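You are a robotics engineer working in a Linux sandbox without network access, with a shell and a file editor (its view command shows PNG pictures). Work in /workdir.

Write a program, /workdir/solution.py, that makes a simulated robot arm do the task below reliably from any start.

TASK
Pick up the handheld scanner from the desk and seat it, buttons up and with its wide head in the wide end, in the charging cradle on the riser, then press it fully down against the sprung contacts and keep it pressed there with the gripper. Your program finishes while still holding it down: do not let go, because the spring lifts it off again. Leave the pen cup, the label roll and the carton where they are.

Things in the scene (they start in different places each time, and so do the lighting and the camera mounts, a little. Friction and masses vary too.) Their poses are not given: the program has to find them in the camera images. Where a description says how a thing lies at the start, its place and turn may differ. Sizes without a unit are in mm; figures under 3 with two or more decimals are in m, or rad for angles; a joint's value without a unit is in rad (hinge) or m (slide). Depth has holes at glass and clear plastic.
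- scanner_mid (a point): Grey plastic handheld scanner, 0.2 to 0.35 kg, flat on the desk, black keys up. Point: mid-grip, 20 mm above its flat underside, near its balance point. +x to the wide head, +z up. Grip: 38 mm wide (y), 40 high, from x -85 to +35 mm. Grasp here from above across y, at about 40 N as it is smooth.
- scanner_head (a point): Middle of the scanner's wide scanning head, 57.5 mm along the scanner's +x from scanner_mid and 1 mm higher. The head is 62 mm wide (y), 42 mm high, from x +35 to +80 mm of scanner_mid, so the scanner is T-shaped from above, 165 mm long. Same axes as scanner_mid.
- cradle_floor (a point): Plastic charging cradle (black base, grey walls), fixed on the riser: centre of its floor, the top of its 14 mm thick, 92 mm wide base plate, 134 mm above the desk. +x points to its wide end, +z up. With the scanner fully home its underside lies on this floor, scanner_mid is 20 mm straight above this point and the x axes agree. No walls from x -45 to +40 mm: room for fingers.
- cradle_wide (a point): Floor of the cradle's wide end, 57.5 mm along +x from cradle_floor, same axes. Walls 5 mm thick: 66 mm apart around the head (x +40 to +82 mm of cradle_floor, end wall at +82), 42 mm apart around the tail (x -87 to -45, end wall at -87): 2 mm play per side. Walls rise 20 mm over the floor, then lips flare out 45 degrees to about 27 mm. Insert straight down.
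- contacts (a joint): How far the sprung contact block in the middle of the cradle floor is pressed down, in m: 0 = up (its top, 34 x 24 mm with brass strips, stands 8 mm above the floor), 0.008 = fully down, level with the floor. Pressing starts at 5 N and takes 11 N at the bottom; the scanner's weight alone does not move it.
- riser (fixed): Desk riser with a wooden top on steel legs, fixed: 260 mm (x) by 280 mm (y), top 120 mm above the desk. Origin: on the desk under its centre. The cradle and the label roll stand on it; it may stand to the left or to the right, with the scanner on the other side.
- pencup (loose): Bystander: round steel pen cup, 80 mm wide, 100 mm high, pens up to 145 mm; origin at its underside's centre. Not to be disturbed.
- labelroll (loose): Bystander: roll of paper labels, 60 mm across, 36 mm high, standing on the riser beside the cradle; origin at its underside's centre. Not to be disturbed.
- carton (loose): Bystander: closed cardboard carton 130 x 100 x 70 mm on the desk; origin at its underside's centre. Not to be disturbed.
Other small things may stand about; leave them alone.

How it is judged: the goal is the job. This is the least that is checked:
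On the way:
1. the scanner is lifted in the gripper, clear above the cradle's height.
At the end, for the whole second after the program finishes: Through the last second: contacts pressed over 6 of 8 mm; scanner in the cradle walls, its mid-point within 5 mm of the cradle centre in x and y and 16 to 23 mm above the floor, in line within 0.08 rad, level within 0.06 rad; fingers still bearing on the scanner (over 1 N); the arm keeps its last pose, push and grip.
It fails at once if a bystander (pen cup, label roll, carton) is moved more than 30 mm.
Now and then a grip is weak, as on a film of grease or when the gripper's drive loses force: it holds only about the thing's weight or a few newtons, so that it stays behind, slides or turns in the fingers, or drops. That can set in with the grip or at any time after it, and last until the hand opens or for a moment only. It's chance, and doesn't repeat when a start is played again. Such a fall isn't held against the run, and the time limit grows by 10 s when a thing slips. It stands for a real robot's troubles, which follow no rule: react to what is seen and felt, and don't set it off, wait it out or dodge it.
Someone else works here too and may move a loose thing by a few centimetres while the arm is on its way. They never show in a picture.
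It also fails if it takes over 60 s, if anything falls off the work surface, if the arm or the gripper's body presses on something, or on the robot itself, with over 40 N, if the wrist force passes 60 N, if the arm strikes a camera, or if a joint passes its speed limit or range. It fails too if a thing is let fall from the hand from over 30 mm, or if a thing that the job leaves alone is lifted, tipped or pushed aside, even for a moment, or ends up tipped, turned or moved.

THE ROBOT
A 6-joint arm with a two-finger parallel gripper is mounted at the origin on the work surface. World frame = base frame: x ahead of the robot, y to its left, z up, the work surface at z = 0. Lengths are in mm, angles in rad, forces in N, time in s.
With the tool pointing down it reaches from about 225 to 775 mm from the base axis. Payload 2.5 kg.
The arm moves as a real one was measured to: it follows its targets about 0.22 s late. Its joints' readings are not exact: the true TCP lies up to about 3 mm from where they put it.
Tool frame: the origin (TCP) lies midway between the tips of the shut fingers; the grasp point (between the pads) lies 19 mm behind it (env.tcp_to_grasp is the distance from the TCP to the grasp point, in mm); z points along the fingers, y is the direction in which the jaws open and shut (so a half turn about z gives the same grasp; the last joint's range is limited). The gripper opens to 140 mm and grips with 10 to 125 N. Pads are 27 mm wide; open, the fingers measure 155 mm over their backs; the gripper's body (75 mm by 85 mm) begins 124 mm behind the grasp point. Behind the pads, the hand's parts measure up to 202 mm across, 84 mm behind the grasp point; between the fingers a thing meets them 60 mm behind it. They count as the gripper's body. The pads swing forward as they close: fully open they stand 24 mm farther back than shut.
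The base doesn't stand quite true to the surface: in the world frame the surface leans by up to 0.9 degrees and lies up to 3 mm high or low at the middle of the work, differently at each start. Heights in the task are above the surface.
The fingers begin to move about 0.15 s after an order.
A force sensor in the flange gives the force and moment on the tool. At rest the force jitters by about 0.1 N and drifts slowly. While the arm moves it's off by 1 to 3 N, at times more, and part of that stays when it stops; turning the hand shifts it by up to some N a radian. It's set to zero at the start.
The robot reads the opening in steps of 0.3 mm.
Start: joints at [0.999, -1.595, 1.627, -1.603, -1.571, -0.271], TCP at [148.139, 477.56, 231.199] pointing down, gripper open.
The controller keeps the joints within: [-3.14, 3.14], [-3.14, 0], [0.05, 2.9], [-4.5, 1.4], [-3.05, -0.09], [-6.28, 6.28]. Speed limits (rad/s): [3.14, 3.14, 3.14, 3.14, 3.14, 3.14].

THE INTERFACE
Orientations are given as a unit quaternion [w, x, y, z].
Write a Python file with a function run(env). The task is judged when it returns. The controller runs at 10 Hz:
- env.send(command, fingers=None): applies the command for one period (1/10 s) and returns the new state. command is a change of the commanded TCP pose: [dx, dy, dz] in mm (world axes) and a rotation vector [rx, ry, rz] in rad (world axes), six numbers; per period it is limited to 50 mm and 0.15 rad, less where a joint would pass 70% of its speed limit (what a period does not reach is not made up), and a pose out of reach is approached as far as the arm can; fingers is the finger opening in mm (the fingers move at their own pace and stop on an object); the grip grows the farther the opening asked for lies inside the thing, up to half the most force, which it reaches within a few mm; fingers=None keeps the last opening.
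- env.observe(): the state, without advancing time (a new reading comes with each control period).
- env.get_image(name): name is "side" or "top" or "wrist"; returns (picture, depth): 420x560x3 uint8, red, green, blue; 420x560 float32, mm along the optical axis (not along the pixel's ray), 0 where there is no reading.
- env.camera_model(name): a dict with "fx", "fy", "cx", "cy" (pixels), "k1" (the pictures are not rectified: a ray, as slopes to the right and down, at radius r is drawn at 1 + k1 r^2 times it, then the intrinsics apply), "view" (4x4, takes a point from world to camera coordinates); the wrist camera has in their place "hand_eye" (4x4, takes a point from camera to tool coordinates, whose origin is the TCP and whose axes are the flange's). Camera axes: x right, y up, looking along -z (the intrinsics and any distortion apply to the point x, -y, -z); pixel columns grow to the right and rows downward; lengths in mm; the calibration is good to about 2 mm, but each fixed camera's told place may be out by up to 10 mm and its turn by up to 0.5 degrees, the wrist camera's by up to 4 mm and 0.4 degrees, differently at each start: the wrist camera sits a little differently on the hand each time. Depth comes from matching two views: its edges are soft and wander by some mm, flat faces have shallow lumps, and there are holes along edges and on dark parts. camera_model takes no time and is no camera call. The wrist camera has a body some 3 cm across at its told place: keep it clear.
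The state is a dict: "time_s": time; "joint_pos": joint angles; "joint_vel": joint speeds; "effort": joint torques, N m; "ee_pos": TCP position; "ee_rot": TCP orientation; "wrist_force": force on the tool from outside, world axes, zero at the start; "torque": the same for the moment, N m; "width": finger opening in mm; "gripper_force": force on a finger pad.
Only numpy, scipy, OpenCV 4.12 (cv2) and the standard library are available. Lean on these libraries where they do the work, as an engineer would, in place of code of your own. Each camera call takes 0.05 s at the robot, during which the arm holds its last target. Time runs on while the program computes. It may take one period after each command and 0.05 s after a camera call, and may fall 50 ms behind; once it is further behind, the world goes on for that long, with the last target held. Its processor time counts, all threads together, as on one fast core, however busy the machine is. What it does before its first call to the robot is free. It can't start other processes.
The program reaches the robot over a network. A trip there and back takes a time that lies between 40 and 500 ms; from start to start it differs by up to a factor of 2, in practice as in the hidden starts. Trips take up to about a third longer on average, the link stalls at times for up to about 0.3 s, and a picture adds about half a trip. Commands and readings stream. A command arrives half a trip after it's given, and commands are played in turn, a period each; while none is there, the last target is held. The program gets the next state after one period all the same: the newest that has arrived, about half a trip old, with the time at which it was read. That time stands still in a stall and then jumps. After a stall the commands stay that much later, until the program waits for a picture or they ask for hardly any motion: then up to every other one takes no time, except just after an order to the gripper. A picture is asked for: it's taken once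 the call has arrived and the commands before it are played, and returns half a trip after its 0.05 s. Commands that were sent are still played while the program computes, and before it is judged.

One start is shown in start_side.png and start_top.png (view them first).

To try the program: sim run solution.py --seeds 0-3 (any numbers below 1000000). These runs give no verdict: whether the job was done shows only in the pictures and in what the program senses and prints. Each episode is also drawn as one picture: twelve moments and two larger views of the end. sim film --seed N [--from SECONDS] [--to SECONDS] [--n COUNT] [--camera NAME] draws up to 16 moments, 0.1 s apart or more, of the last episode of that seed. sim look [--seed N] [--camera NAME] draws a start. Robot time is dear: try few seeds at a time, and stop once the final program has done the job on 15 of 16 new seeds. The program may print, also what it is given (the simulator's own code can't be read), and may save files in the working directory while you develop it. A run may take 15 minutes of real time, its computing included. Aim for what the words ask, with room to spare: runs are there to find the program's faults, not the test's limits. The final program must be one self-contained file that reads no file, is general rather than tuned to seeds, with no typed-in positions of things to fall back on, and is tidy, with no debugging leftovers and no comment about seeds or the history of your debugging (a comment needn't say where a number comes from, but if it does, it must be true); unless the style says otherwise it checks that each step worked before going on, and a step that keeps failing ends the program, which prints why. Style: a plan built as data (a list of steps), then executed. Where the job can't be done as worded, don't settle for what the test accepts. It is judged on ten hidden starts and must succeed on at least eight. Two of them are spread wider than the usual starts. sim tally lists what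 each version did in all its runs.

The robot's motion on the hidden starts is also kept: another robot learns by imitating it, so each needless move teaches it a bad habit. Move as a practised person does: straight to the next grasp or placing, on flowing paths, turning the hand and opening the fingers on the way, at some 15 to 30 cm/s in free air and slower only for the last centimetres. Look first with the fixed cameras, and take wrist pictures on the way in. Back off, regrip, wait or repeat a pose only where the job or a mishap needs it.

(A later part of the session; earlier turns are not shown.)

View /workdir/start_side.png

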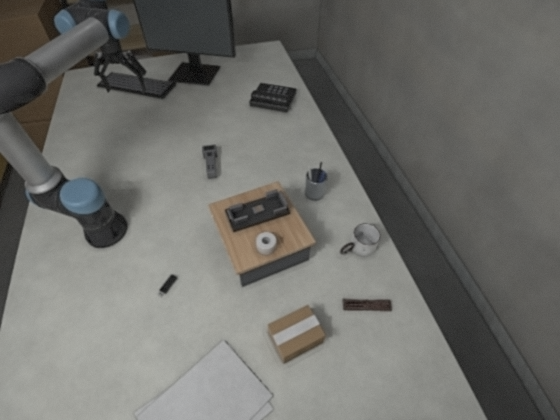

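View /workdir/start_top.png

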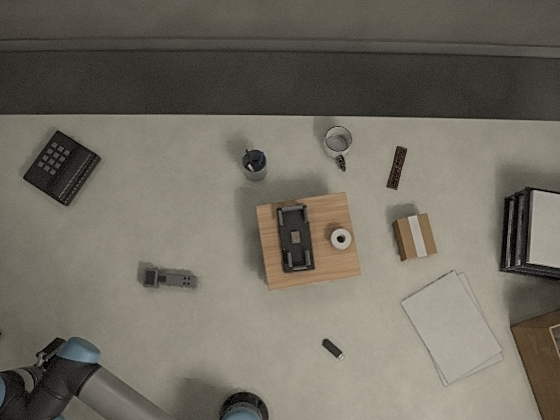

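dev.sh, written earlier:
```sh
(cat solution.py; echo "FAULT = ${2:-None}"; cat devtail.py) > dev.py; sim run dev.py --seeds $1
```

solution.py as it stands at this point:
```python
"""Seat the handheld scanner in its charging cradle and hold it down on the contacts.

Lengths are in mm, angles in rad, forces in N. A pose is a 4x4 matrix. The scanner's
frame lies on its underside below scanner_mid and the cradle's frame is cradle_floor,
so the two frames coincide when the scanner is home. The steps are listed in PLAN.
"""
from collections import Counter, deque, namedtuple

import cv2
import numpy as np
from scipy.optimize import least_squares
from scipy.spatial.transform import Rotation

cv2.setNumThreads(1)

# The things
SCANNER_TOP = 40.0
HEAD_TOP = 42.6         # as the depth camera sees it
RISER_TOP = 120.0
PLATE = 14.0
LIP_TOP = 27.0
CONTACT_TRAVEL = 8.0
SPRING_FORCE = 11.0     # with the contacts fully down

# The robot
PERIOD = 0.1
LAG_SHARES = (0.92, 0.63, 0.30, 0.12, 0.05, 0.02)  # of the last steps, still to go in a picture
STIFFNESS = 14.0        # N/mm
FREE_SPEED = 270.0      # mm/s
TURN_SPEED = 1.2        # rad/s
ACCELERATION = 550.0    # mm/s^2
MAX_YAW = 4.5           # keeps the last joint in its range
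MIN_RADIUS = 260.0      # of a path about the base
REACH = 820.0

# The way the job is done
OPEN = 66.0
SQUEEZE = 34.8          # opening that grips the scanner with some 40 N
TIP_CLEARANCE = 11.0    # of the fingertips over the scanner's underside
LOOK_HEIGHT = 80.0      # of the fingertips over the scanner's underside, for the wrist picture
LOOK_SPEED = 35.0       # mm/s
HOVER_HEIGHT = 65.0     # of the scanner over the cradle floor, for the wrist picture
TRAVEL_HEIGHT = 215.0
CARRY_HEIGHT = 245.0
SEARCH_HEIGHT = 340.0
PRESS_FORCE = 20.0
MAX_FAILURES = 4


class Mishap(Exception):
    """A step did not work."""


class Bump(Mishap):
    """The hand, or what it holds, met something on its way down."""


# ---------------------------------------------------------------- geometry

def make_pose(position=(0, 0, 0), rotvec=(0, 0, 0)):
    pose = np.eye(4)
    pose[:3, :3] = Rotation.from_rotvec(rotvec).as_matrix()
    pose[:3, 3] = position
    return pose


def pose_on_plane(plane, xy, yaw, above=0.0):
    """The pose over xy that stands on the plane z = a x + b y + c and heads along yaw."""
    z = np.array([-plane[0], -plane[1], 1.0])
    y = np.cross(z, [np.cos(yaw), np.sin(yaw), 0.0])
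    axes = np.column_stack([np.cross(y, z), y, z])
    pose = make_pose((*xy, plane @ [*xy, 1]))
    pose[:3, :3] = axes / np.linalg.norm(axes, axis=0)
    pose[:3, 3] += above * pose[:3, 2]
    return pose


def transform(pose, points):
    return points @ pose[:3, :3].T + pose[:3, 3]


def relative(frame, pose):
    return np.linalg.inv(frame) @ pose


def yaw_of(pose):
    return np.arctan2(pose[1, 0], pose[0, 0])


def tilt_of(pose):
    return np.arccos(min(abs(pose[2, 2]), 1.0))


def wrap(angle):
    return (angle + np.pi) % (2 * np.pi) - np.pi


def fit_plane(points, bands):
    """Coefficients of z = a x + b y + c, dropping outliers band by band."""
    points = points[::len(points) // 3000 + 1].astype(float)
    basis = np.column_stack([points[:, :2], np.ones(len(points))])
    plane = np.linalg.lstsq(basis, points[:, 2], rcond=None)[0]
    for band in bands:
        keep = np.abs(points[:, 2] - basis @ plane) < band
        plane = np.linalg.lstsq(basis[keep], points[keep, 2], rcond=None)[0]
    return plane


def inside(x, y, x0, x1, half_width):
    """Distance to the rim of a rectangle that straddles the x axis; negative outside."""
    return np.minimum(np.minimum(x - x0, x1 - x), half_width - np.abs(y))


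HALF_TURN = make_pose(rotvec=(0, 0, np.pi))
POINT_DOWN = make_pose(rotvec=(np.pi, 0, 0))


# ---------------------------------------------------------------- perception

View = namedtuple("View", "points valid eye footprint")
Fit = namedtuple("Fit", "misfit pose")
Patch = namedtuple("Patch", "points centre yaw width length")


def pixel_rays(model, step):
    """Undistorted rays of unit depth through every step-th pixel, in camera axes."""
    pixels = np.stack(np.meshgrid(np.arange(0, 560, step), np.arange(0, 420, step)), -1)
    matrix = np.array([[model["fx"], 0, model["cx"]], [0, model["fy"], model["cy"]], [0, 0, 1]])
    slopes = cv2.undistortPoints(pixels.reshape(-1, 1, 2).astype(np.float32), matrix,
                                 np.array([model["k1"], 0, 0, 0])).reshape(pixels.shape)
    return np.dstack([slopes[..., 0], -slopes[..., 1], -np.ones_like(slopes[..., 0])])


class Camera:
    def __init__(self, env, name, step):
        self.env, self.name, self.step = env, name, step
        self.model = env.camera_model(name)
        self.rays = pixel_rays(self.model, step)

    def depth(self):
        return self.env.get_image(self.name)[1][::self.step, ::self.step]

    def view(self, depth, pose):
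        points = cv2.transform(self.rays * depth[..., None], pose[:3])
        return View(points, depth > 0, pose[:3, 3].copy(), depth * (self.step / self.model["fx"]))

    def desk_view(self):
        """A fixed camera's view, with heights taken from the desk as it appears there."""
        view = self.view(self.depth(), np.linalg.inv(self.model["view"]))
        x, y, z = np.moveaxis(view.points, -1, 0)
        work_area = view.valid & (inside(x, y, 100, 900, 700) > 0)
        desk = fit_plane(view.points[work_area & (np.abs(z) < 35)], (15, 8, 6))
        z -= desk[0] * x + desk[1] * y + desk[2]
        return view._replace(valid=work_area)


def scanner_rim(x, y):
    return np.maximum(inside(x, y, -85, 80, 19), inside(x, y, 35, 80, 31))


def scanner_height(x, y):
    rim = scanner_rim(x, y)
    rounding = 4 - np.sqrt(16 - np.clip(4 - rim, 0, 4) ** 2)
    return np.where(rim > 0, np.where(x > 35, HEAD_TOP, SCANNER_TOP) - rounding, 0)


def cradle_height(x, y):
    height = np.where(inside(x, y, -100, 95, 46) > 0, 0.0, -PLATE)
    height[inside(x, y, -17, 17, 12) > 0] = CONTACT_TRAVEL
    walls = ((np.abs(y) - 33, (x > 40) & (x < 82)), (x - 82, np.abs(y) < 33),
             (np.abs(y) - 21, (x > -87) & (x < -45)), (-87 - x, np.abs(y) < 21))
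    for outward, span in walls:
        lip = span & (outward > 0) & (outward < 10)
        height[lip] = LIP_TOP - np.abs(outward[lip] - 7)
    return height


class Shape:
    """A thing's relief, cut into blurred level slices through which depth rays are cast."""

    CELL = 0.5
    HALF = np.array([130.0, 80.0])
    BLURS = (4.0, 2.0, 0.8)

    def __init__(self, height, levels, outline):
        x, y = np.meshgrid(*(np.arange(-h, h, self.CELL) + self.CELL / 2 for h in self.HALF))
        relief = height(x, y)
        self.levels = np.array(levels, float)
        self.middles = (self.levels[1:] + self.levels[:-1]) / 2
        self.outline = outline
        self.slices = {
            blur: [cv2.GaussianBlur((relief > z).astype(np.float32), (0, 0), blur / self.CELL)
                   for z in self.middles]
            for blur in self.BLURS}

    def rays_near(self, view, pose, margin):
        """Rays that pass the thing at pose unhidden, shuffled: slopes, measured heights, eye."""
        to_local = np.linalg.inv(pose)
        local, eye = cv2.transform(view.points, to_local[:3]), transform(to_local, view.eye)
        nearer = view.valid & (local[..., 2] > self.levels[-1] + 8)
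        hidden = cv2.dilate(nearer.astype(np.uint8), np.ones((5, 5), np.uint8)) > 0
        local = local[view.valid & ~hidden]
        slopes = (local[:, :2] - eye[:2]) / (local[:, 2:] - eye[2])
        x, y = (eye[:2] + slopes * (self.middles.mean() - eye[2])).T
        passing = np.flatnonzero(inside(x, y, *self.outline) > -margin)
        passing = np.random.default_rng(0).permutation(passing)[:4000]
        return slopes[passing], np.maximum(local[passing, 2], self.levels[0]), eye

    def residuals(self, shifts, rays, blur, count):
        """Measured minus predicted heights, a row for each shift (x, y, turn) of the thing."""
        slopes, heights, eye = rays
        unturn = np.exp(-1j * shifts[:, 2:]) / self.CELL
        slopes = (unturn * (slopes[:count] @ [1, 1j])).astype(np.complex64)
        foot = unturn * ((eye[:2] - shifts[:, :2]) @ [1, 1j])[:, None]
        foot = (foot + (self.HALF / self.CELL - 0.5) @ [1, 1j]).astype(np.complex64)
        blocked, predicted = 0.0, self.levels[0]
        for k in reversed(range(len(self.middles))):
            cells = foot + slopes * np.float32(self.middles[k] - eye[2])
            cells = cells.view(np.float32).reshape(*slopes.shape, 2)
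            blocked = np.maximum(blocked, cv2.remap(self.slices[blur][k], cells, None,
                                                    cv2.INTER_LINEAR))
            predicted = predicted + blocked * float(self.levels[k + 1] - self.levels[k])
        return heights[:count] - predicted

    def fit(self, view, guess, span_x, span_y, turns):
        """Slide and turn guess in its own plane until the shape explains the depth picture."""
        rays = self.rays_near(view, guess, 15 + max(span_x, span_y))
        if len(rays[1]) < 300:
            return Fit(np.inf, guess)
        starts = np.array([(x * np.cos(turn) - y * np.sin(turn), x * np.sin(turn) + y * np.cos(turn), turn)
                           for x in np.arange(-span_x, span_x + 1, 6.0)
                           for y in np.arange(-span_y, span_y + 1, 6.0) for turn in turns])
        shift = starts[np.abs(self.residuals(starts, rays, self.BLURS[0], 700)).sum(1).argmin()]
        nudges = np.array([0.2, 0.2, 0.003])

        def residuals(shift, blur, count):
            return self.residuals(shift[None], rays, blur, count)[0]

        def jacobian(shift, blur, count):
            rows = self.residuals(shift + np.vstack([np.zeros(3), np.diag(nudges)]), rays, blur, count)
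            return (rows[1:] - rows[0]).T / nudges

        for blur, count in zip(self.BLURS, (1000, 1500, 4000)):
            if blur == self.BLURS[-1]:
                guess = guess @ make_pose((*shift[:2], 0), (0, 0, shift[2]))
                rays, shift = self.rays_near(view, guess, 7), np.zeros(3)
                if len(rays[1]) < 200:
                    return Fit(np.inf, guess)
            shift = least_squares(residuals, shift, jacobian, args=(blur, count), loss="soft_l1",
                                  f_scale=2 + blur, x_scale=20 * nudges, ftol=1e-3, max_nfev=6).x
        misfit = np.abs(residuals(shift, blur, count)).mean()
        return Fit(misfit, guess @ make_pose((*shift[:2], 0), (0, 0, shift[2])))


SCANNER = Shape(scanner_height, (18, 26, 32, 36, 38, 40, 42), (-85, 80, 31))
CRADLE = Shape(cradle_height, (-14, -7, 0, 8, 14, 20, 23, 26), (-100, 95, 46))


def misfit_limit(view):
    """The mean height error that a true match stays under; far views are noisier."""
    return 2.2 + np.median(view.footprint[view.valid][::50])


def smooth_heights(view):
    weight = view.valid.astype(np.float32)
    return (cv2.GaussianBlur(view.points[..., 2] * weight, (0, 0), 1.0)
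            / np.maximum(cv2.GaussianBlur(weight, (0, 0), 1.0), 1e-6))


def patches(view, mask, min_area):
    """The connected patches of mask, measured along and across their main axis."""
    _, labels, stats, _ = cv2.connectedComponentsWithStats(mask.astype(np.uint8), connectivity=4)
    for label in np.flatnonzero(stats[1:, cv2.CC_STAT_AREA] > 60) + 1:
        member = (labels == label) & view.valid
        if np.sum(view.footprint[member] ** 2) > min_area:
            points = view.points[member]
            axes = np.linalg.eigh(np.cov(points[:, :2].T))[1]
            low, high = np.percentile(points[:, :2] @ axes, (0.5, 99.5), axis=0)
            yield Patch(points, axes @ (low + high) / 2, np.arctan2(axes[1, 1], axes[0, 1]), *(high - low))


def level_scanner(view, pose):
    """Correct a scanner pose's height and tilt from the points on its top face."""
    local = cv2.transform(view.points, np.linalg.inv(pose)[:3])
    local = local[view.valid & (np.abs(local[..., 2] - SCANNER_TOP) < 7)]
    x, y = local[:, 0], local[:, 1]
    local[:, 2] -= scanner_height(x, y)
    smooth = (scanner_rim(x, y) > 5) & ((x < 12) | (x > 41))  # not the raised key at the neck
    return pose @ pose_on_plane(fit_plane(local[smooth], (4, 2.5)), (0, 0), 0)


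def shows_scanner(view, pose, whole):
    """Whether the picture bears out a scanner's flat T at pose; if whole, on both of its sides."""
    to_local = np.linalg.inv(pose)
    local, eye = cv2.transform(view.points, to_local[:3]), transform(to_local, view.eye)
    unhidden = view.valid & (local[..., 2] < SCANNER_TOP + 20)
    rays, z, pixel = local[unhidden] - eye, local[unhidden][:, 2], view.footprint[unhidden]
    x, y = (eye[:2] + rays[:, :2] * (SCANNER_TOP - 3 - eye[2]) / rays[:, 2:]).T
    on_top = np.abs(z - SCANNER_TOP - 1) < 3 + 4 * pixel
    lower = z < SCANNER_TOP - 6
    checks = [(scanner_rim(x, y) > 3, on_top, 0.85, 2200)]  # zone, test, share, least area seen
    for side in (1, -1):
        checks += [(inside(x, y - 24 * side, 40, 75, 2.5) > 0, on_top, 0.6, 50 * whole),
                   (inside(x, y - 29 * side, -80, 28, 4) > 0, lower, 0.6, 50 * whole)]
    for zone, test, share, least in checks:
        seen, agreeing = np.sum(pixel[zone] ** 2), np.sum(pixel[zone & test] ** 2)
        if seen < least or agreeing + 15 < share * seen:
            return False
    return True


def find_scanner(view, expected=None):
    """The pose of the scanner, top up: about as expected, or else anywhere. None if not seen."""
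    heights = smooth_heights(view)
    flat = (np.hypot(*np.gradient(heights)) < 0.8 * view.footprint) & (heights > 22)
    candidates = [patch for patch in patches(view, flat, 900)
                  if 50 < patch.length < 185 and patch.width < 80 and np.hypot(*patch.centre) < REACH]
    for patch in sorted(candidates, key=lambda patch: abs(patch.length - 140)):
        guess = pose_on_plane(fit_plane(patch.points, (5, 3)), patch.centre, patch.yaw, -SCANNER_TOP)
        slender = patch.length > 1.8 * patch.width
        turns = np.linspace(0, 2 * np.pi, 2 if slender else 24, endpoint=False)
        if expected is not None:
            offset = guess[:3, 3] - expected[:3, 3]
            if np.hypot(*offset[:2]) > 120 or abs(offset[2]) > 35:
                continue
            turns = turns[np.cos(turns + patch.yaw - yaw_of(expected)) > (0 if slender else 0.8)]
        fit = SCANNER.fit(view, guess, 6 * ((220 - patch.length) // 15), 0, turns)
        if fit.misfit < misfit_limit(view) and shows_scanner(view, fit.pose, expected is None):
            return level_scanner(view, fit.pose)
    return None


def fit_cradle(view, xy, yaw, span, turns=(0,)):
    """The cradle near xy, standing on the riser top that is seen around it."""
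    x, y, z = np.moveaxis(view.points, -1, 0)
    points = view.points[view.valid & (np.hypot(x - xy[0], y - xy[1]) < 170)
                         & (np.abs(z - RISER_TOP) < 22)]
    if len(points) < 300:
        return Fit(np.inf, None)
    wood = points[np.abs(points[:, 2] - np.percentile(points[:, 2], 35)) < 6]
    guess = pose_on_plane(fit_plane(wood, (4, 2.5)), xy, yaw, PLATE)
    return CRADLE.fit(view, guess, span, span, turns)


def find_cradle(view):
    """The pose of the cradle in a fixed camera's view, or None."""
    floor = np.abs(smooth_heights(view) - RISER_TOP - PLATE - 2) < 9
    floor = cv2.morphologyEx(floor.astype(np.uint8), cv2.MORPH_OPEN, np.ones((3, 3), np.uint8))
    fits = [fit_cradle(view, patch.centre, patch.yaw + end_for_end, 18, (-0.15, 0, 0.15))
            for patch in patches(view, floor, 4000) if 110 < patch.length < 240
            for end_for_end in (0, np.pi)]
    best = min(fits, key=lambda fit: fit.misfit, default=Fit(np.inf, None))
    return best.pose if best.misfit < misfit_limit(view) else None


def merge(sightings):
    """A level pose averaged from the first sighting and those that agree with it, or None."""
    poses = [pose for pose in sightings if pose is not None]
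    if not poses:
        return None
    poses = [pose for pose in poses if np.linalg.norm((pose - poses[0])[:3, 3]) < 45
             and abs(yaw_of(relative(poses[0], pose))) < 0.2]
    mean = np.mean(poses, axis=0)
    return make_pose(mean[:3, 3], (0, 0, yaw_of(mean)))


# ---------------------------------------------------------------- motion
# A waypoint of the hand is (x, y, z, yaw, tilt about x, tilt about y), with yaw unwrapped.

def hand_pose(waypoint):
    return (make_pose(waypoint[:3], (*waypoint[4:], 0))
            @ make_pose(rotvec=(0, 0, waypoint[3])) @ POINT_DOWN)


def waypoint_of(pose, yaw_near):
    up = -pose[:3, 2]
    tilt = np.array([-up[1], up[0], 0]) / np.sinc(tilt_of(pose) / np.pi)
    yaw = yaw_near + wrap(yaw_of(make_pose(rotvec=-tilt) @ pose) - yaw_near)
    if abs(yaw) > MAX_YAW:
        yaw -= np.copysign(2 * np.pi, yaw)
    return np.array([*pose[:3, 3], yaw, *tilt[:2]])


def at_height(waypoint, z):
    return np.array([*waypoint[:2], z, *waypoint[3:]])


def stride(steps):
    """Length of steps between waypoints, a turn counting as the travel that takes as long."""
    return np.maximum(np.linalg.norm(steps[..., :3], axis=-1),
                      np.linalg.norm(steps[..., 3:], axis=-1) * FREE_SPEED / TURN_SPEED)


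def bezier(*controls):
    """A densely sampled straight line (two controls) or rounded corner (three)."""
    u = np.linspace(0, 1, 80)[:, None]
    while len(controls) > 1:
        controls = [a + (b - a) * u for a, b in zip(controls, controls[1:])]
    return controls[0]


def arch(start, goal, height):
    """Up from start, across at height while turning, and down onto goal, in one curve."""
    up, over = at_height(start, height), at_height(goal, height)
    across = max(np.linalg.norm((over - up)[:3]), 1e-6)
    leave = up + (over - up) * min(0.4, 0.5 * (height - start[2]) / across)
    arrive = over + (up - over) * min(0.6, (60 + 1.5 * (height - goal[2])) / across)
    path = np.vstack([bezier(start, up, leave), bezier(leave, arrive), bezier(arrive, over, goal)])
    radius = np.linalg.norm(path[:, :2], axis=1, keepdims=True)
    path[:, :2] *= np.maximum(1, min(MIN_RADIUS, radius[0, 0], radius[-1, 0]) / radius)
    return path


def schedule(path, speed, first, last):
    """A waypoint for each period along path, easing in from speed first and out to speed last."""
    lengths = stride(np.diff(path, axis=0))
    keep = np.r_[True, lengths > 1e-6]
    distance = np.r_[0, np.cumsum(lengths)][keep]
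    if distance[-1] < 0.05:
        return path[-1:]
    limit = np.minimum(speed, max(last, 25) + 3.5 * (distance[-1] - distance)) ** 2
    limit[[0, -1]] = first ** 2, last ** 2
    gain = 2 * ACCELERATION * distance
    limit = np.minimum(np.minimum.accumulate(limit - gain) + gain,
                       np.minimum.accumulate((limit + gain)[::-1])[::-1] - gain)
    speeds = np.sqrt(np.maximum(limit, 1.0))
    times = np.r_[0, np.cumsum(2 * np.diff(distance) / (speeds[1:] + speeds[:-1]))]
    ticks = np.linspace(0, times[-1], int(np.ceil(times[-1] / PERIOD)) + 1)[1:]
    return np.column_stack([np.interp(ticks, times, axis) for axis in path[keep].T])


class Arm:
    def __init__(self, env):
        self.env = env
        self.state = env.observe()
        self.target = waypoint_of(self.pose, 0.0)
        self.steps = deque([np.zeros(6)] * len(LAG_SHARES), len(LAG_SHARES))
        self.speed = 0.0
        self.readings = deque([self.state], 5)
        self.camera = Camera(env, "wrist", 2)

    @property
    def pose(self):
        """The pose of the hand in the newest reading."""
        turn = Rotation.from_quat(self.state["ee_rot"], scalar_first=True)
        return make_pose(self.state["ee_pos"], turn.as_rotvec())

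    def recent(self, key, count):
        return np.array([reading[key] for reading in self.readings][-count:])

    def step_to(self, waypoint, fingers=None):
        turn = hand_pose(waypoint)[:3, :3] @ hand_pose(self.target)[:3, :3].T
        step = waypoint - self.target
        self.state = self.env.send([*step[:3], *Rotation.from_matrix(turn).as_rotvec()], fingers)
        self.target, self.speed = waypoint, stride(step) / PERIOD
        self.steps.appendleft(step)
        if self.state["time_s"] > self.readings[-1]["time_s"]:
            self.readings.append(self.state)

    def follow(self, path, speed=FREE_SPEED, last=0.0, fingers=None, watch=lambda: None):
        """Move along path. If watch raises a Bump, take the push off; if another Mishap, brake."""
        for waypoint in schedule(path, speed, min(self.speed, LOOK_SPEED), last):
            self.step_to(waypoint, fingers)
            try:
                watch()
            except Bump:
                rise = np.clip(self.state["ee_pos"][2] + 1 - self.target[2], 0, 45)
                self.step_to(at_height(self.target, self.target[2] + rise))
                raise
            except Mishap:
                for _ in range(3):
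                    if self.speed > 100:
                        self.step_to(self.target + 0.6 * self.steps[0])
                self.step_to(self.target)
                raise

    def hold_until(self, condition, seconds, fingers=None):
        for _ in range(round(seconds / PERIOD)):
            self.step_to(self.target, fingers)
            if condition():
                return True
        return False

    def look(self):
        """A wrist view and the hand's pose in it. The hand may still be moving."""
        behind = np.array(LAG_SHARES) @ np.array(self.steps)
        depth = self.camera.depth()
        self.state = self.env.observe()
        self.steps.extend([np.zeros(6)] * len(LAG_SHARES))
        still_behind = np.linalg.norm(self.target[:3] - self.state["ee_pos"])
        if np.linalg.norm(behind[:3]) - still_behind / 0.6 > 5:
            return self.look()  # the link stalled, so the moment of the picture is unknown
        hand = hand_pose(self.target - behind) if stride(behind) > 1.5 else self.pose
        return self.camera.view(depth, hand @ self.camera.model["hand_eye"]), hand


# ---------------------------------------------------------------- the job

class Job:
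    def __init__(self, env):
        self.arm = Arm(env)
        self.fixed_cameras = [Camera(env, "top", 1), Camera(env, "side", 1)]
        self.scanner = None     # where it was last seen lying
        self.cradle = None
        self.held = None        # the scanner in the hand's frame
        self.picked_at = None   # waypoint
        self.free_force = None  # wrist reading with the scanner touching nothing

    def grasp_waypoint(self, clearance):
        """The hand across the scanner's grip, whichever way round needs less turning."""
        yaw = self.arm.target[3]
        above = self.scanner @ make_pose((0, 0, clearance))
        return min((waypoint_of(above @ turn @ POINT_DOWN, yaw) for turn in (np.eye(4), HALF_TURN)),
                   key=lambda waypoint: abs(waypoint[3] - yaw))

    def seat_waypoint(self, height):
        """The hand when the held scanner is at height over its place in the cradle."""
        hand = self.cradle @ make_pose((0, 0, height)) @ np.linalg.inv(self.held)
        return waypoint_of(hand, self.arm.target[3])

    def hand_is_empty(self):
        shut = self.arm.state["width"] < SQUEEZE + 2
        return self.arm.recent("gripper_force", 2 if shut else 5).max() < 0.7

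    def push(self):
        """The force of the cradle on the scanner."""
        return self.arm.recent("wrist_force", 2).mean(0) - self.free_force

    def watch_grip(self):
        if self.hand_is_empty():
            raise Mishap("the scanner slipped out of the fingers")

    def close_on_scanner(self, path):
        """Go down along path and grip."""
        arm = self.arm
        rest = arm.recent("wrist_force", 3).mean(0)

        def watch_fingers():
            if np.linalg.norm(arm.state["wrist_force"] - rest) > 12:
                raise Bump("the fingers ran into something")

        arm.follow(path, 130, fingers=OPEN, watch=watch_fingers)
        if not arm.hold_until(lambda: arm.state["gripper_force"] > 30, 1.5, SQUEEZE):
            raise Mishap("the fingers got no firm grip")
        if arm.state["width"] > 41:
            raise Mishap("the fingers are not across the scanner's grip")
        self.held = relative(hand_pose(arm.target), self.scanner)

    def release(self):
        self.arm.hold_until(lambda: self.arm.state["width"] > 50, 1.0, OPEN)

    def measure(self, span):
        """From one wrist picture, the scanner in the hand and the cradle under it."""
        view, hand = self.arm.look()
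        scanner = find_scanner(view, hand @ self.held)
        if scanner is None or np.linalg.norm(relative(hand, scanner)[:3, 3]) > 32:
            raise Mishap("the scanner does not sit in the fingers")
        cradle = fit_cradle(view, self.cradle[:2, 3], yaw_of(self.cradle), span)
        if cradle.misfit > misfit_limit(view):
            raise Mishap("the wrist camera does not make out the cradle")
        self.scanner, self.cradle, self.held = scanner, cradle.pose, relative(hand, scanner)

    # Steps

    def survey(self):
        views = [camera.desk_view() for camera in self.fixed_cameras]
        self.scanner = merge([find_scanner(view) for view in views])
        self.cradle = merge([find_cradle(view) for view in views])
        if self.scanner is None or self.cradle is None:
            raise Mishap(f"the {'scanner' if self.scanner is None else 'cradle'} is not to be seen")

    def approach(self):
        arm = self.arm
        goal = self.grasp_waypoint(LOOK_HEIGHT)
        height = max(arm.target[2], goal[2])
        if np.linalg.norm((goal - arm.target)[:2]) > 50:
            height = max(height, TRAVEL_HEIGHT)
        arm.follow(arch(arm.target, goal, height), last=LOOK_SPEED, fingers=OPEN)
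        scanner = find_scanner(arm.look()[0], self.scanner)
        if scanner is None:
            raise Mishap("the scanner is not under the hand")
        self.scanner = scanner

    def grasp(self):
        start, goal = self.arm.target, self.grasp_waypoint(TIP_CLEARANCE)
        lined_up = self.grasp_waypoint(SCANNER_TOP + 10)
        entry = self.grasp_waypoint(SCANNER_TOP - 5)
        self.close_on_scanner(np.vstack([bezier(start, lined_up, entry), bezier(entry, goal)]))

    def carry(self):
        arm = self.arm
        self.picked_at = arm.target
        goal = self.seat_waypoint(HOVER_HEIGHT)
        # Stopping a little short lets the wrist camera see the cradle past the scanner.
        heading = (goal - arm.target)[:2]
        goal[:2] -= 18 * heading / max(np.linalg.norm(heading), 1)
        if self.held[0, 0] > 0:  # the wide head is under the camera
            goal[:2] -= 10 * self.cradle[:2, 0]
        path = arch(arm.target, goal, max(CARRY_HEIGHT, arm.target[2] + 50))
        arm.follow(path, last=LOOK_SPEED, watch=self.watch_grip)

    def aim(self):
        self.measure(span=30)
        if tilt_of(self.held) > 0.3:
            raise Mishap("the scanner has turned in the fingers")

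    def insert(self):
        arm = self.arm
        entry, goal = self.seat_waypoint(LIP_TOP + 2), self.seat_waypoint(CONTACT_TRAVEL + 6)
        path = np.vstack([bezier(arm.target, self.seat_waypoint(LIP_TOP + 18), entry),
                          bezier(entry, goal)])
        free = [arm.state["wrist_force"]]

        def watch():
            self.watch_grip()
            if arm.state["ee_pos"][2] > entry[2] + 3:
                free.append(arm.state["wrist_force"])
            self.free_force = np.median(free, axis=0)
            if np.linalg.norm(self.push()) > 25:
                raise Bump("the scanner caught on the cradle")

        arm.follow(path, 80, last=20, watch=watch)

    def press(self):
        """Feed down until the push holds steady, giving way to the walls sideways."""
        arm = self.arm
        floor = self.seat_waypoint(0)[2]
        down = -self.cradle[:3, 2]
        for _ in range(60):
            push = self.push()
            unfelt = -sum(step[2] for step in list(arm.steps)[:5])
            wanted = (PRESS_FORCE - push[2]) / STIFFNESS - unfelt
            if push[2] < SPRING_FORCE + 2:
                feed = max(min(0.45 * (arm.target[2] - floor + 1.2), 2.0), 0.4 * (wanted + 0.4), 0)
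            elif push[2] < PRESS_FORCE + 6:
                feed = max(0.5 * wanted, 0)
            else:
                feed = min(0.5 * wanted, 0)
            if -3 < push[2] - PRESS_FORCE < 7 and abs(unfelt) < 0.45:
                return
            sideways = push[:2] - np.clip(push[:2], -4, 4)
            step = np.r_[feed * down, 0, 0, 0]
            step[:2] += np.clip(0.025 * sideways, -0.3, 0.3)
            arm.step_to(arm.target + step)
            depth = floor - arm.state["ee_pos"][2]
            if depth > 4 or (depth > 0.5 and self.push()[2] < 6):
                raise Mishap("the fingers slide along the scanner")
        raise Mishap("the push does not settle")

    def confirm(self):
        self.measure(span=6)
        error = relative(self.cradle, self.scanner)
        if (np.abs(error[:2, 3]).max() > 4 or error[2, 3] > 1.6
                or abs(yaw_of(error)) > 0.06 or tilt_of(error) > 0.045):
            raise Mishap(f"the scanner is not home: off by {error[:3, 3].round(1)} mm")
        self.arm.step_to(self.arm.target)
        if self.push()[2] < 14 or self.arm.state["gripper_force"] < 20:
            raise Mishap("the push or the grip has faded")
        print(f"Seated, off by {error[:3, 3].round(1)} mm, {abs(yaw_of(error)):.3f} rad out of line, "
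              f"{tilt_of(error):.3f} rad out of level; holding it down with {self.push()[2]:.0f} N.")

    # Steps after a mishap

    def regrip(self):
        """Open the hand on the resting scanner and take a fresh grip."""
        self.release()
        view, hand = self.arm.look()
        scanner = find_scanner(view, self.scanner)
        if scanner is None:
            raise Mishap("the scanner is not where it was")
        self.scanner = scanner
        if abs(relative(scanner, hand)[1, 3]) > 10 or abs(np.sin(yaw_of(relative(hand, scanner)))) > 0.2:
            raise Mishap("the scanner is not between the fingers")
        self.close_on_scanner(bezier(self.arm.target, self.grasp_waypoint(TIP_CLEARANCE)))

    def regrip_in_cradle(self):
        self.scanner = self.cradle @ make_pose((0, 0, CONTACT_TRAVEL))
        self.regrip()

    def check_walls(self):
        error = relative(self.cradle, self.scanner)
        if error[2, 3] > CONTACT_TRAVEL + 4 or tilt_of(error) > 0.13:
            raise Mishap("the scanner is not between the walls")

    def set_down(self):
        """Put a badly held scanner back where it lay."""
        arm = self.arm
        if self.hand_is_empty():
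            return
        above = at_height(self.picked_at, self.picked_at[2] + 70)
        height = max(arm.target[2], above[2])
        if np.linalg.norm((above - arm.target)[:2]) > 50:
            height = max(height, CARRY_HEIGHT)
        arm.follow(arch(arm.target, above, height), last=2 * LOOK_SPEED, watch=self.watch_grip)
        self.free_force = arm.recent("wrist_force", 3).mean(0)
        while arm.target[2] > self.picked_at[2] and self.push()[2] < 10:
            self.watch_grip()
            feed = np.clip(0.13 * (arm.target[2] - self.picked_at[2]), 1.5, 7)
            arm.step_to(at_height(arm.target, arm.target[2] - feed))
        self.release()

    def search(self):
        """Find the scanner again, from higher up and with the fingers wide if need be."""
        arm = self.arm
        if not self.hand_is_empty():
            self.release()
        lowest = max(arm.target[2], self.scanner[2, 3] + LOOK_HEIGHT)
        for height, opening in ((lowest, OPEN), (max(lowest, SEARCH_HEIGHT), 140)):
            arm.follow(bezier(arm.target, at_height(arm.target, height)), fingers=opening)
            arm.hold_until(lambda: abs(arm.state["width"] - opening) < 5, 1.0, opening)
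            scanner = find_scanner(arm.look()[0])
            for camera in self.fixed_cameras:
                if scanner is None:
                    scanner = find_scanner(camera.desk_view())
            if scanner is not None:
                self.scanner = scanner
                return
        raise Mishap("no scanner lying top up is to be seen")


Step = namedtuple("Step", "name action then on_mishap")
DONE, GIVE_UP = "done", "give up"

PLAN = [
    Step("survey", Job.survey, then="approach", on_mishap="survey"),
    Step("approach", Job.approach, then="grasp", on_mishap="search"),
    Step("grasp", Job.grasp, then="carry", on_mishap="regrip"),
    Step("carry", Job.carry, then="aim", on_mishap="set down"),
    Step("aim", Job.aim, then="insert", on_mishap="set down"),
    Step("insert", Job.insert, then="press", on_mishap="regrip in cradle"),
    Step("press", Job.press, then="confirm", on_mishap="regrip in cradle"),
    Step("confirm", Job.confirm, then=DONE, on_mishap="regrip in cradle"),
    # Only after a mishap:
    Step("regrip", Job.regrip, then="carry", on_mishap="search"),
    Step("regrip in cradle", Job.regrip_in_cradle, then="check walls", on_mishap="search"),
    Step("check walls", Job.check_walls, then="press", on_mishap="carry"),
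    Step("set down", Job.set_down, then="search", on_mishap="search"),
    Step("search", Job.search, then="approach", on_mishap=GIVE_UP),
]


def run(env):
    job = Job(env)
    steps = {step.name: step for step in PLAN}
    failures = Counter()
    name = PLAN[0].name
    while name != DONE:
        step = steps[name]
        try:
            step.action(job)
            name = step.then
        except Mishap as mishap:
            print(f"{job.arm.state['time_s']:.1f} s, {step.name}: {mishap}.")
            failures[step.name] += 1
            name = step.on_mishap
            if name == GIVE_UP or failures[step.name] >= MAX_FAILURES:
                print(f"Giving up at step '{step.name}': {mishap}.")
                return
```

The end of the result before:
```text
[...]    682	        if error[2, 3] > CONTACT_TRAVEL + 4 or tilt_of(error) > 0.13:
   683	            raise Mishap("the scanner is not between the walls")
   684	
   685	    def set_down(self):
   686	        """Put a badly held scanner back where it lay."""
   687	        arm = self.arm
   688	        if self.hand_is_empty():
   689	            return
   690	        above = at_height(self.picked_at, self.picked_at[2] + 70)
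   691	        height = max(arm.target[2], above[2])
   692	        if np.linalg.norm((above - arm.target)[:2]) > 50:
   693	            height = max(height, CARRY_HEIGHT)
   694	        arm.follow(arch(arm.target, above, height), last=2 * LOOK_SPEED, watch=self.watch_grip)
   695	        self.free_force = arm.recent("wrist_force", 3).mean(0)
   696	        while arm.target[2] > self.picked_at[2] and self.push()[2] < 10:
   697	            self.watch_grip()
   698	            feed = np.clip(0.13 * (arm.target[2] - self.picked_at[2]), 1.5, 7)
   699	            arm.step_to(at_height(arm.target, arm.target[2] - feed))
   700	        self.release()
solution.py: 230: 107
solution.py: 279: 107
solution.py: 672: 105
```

```bash
cd /workdir; python3 - <<'E'
s=open('solution.py').read()
def rep(a,b):
    global s
    assert s.count(a)==1,a
    s=s.replace(a,b)
rep('''    if abs(yaw) > MAX_YAW:
        yaw -= np.copysign(2 * np.pi, yaw)
    return np.array([*pose[:3, 3], yaw, *tilt[:2]])
''','''    return np.array([*pose[:3, 3], yaw, *tilt[:2]])


def unwound(waypoint, turn):
    """The waypoint, turned back by turn if its yaw is too much for the last joint."""
    waypoint = waypoint.copy()
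    if abs(waypoint[3]) > MAX_YAW:
        waypoint[3] -= np.copysign(turn, waypoint[3])
    return waypoint
''')
rep("goal = self.grasp_waypoint(LOOK_HEIGHT)","goal = unwound(self.grasp_waypoint(LOOK_HEIGHT), np.pi)")
rep("goal = self.seat_waypoint(HOVER_HEIGHT)","goal = unwound(self.seat_waypoint(HOVER_HEIGHT), 2 * np.pi)")
rep('''        starts = np.array([(x * np.cos(turn) - y * np.sin(turn), x * np.sin(turn) + y * np.cos(turn), turn)
                           for x in np.arange(-span_x, span_x + 1, 6.0)
                           for y in np.arange(-span_y, span_y + 1, 6.0) for turn in turns])
''','''        x, y, turn = np.meshgrid(np.arange(-span_x, span_x + 1, 6.0),
                                 np.arange(-span_y, span_y + 1, 6.0), turns)
        places = (x + 1j * y) * np.exp(1j * turn)
        starts = np.stack([places.real, places.imag, turn], -1).reshape(-1, 3)
''')
rep('''            yield Patch(points, axes @ (low + high) / 2, np.arctan2(axes[1, 1], axes[0, 1]), *(high - low))''','''            yaw = np.arctan2(axes[1, 1], axes[0, 1])
            yield Patch(points, axes @ (low + high) / 2, yaw, *(high - low))''')
rep('''        if abs(relative(scanner, hand)[1, 3]) > 10 or abs(np.sin(yaw_of(relative(hand, scanner)))) > 0.2:
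''','''        offset = relative(scanner, hand)
        if abs(offset[1, 3]) > 10 or abs(np.sin(yaw_of(offset))) > 0.2:
''')
rep('''        unturn = np.exp(''','''        # Places in the plane are complex numbers, counted in cells of the slices.
        unturn = np.exp(''')
rep('''            if push[2] < SPRING_FORCE + 2:
''','''            if push[2] < SPRING_FORCE + 2:  # still on the spring: ease down to the floor
''')
rep('''            unfelt = -sum(step[2] for step in list(arm.steps)[:5])
''','''            unfelt = -sum(step[2] for step in list(arm.steps)[:5])  # sent, but not yet in a reading
''')
rep("LAG_SHARES = (0.92, 0.63, 0.30, 0.12, 0.05, 0.02)  # of the last steps, still to go in a picture","# Share of each of the last steps, newest first, that the arm has yet to make at a picture\nLAG_SHARES = (0.92, 0.63, 0.30, 0.12, 0.05, 0.02)")
rep("REACH = 820.0\n","REACH = 820.0           # nothing farther from the base is looked at\n".replace("nothing farther from the base is looked at","the scanner is not looked for farther from the base"))
rep("# where it was last seen lying","# where it was last seen")
rep('View = namedtuple("View", "points valid eye footprint")','View = namedtuple("View", "points valid eye footprint")  # footprint: size of a pixel out there')
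open('solution.py','w').write(s)
E
sim run solution.py --seeds 100-105
```

```text
seed 100: ran (14.89 s, 0.33 s of it while the program computed)
  peaks (forces smoothed over 0.04 s; joint_speed as a share of its limit): {'wrist_N': 18.02, 'joint_speed': 0.44}
  printed:
    Seated, off by [0.7 0.5 0.1] mm, 0.000 rad out of line, 0.002 rad out of level; holding it down with 19 N.
seed 101: ran (13.62 s, 0.33 s of it while the program computed)
  peaks (forces smoothed over 0.04 s; joint_speed as a share of its limit): {'wrist_N': 19.14, 'joint_speed': 0.35}
  printed:
    Seated, off by [ 1.1 -0.2  0.1] mm, 0.003 rad out of line, 0.003 rad out of level; holding it down with 20 N.
seed 102: ran (15.44 s, 0.35 s of it while the program computed)
  peaks (forces smoothed over 0.04 s; joint_speed as a share of its limit): {'wrist_N': 34.14, 'joint_speed': 0.27}; upsets: ['scanner was moved 26 mm at 4.0 s']
  printed:
    Seated, off by [1.5 1.  0.4] mm, 0.002 rad out of line, 0.003 rad out of level; holding it down with 17 N.
seed 103: ran (13.31 s, 0.33 s of it while the program computed)
  peaks (forces smoothed over 0.04 s; joint_speed as a share of its limit): {'wrist_N': 18.89, 'joint_speed': 0.22}; upsets: ['scanner was moved 18 mm at 2.8 s']
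  printed:
    Seated, off by [ 0.8 -1.5  0.2] mm, 0.001 rad out of line, 0.001 rad out of level; holding it down with 20 N.
seed 104: ran (14.91 s, 0.32 s of it while the program computed)
  peaks (forces smoothed over 0.04 s; joint_speed as a share of its limit): {'wrist_N': 16.06, 'joint_speed': 0.47}
  printed:
    Seated, off by [ 0.9 -0.2  0. ] mm, 0.002 rad out of line, 0.001 rad out of level; holding it down with 18 N.
seed 105: ran (21.64 s, 0.27 s of it while the program computed)
  peaks (forces smoothed over 0.04 s; joint_speed as a share of its limit): {'wrist_N': 18.41, 'joint_speed': 0.36}; upsets: ['scanner was moved 29 mm at 3.8 s']
  printed:
    13.7 s, press: the fingers slide along the scanner.
    16.1 s, press: the fingers slide along the scanner.
    Seated, off by [0.1 1.9 0.1] mm, 0.003 rad out of line, 0.012 rad out of level; holding it down with 18 N.
seed 100 drawn, picture: /workdir/pics/film_29_100.png
seed 101 drawn, picture: /workdir/pics/film_29_101.png
seed 102 drawn, picture: /workdir/pics/film_29_102.png
seed 103 drawn, picture: /workdir/pics/film_29_103.png
seed 104 drawn, picture: /workdir/pics/film_29_104.png
seed 105 drawn, picture: /workdir/pics/film_29_105.png
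6 run
```

```bash
cd /workdir; sim film --seed 105 --from 11 --to 20 --n 16 --camera wrist; bash dev.sh 102; bash dev.sh 105
```

```text
picture: /workdir/pics/part_1_105.png
seed 102: ran (16.48 s, 0.42 s of it while the program computed)
  peaks (forces smoothed over 0.04 s; joint_speed as a share of its limit): {'wrist_N': 34.25, 'joint_speed': 0.27}; upsets: ['scanner was moved 26 mm at 4.1 s']
  printed:
        0.0 survey   S2.8 S2.7 C6.1 C4.0 C5.3 C3.1 S (564.8 -216.3 -0.6 y0.334 t0.000) C (402.6 185.3 134.4 y-0.071 t0.000) H -
        5.1 approach S1.2 S (540.0 -205.7 -7.4 y0.353 t0.008) C (402.6 185.3 134.4 y-0.071 t0.000) H -
       10.3 aim      S1.4 C1.3 S (398.4 168.7 199.1 y-0.069 t0.004) C (402.0 186.3 129.8 y-0.054 t0.006) H (-0.1 0.2 11.3 y-0.001 t0.004)
    Seated, off by [0.9 0.9 0.4] mm, 0.001 rad out of line, 0.000 rad out of level; holding it down with 17 N.
       14.0 confirm  S1.8 C1.8 S (402.6 186.7 130.8 y-0.056 t0.006) C (401.7 185.8 130.4 y-0.055 t0.006) H (-0.1 -0.0 11.2 y0.000 t0.006)
      log 20503424 after: Fz 14.9 -> 14.8
seed 102 drawn, picture: /workdir/pics/film_30_102.png
1 run
seed 105: ran (15.77 s, 0.41 s of it while the program computed)
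  peaks (forces smoothed over 0.04 s; joint_speed as a share of its limit): {'wrist_N': 16.78, 'joint_speed': 0.36}; upsets: ['scanner was moved 29 mm at 3.9 s']
  printed:
        0.0 survey   S2.9 S2.4 C6.1 C3.8 C5.5 C3.2 S (498.7 -204.0 -1.4 y-0.854 t0.000) C (593.6 311.9 134.9 y-0.067 t0.000) H -
        4.6 approach S1.3 S (518.6 -182.0 5.2 y-0.827 t0.002) C (593.6 311.9 134.9 y-0.067 t0.000) H -
        9.2 aim      S1.0 C1.0 S (592.6 291.5 208.6 y-0.077 t0.005) C (583.8 312.7 138.6 y-0.047 t0.004) H (-2.3 3.2 12.3 y-3.141 t0.005)
    Seated, off by [-0.5  0.6 -0.1] mm, 0.004 rad out of line, 0.004 rad out of level; holding it down with 18 N.
       13.4 confirm  S1.7 C1.1 S (583.0 313.1 137.8 y-0.047 t0.006) C (583.5 312.4 137.9 y-0.043 t0.005) H (-1.3 3.5 12.3 y3.142 t0.010)
      log 19559488 after: Fz 16.2 -> 16.2
seed 105 drawn, picture: /workdir/pics/film_31_105.png
1 run
```

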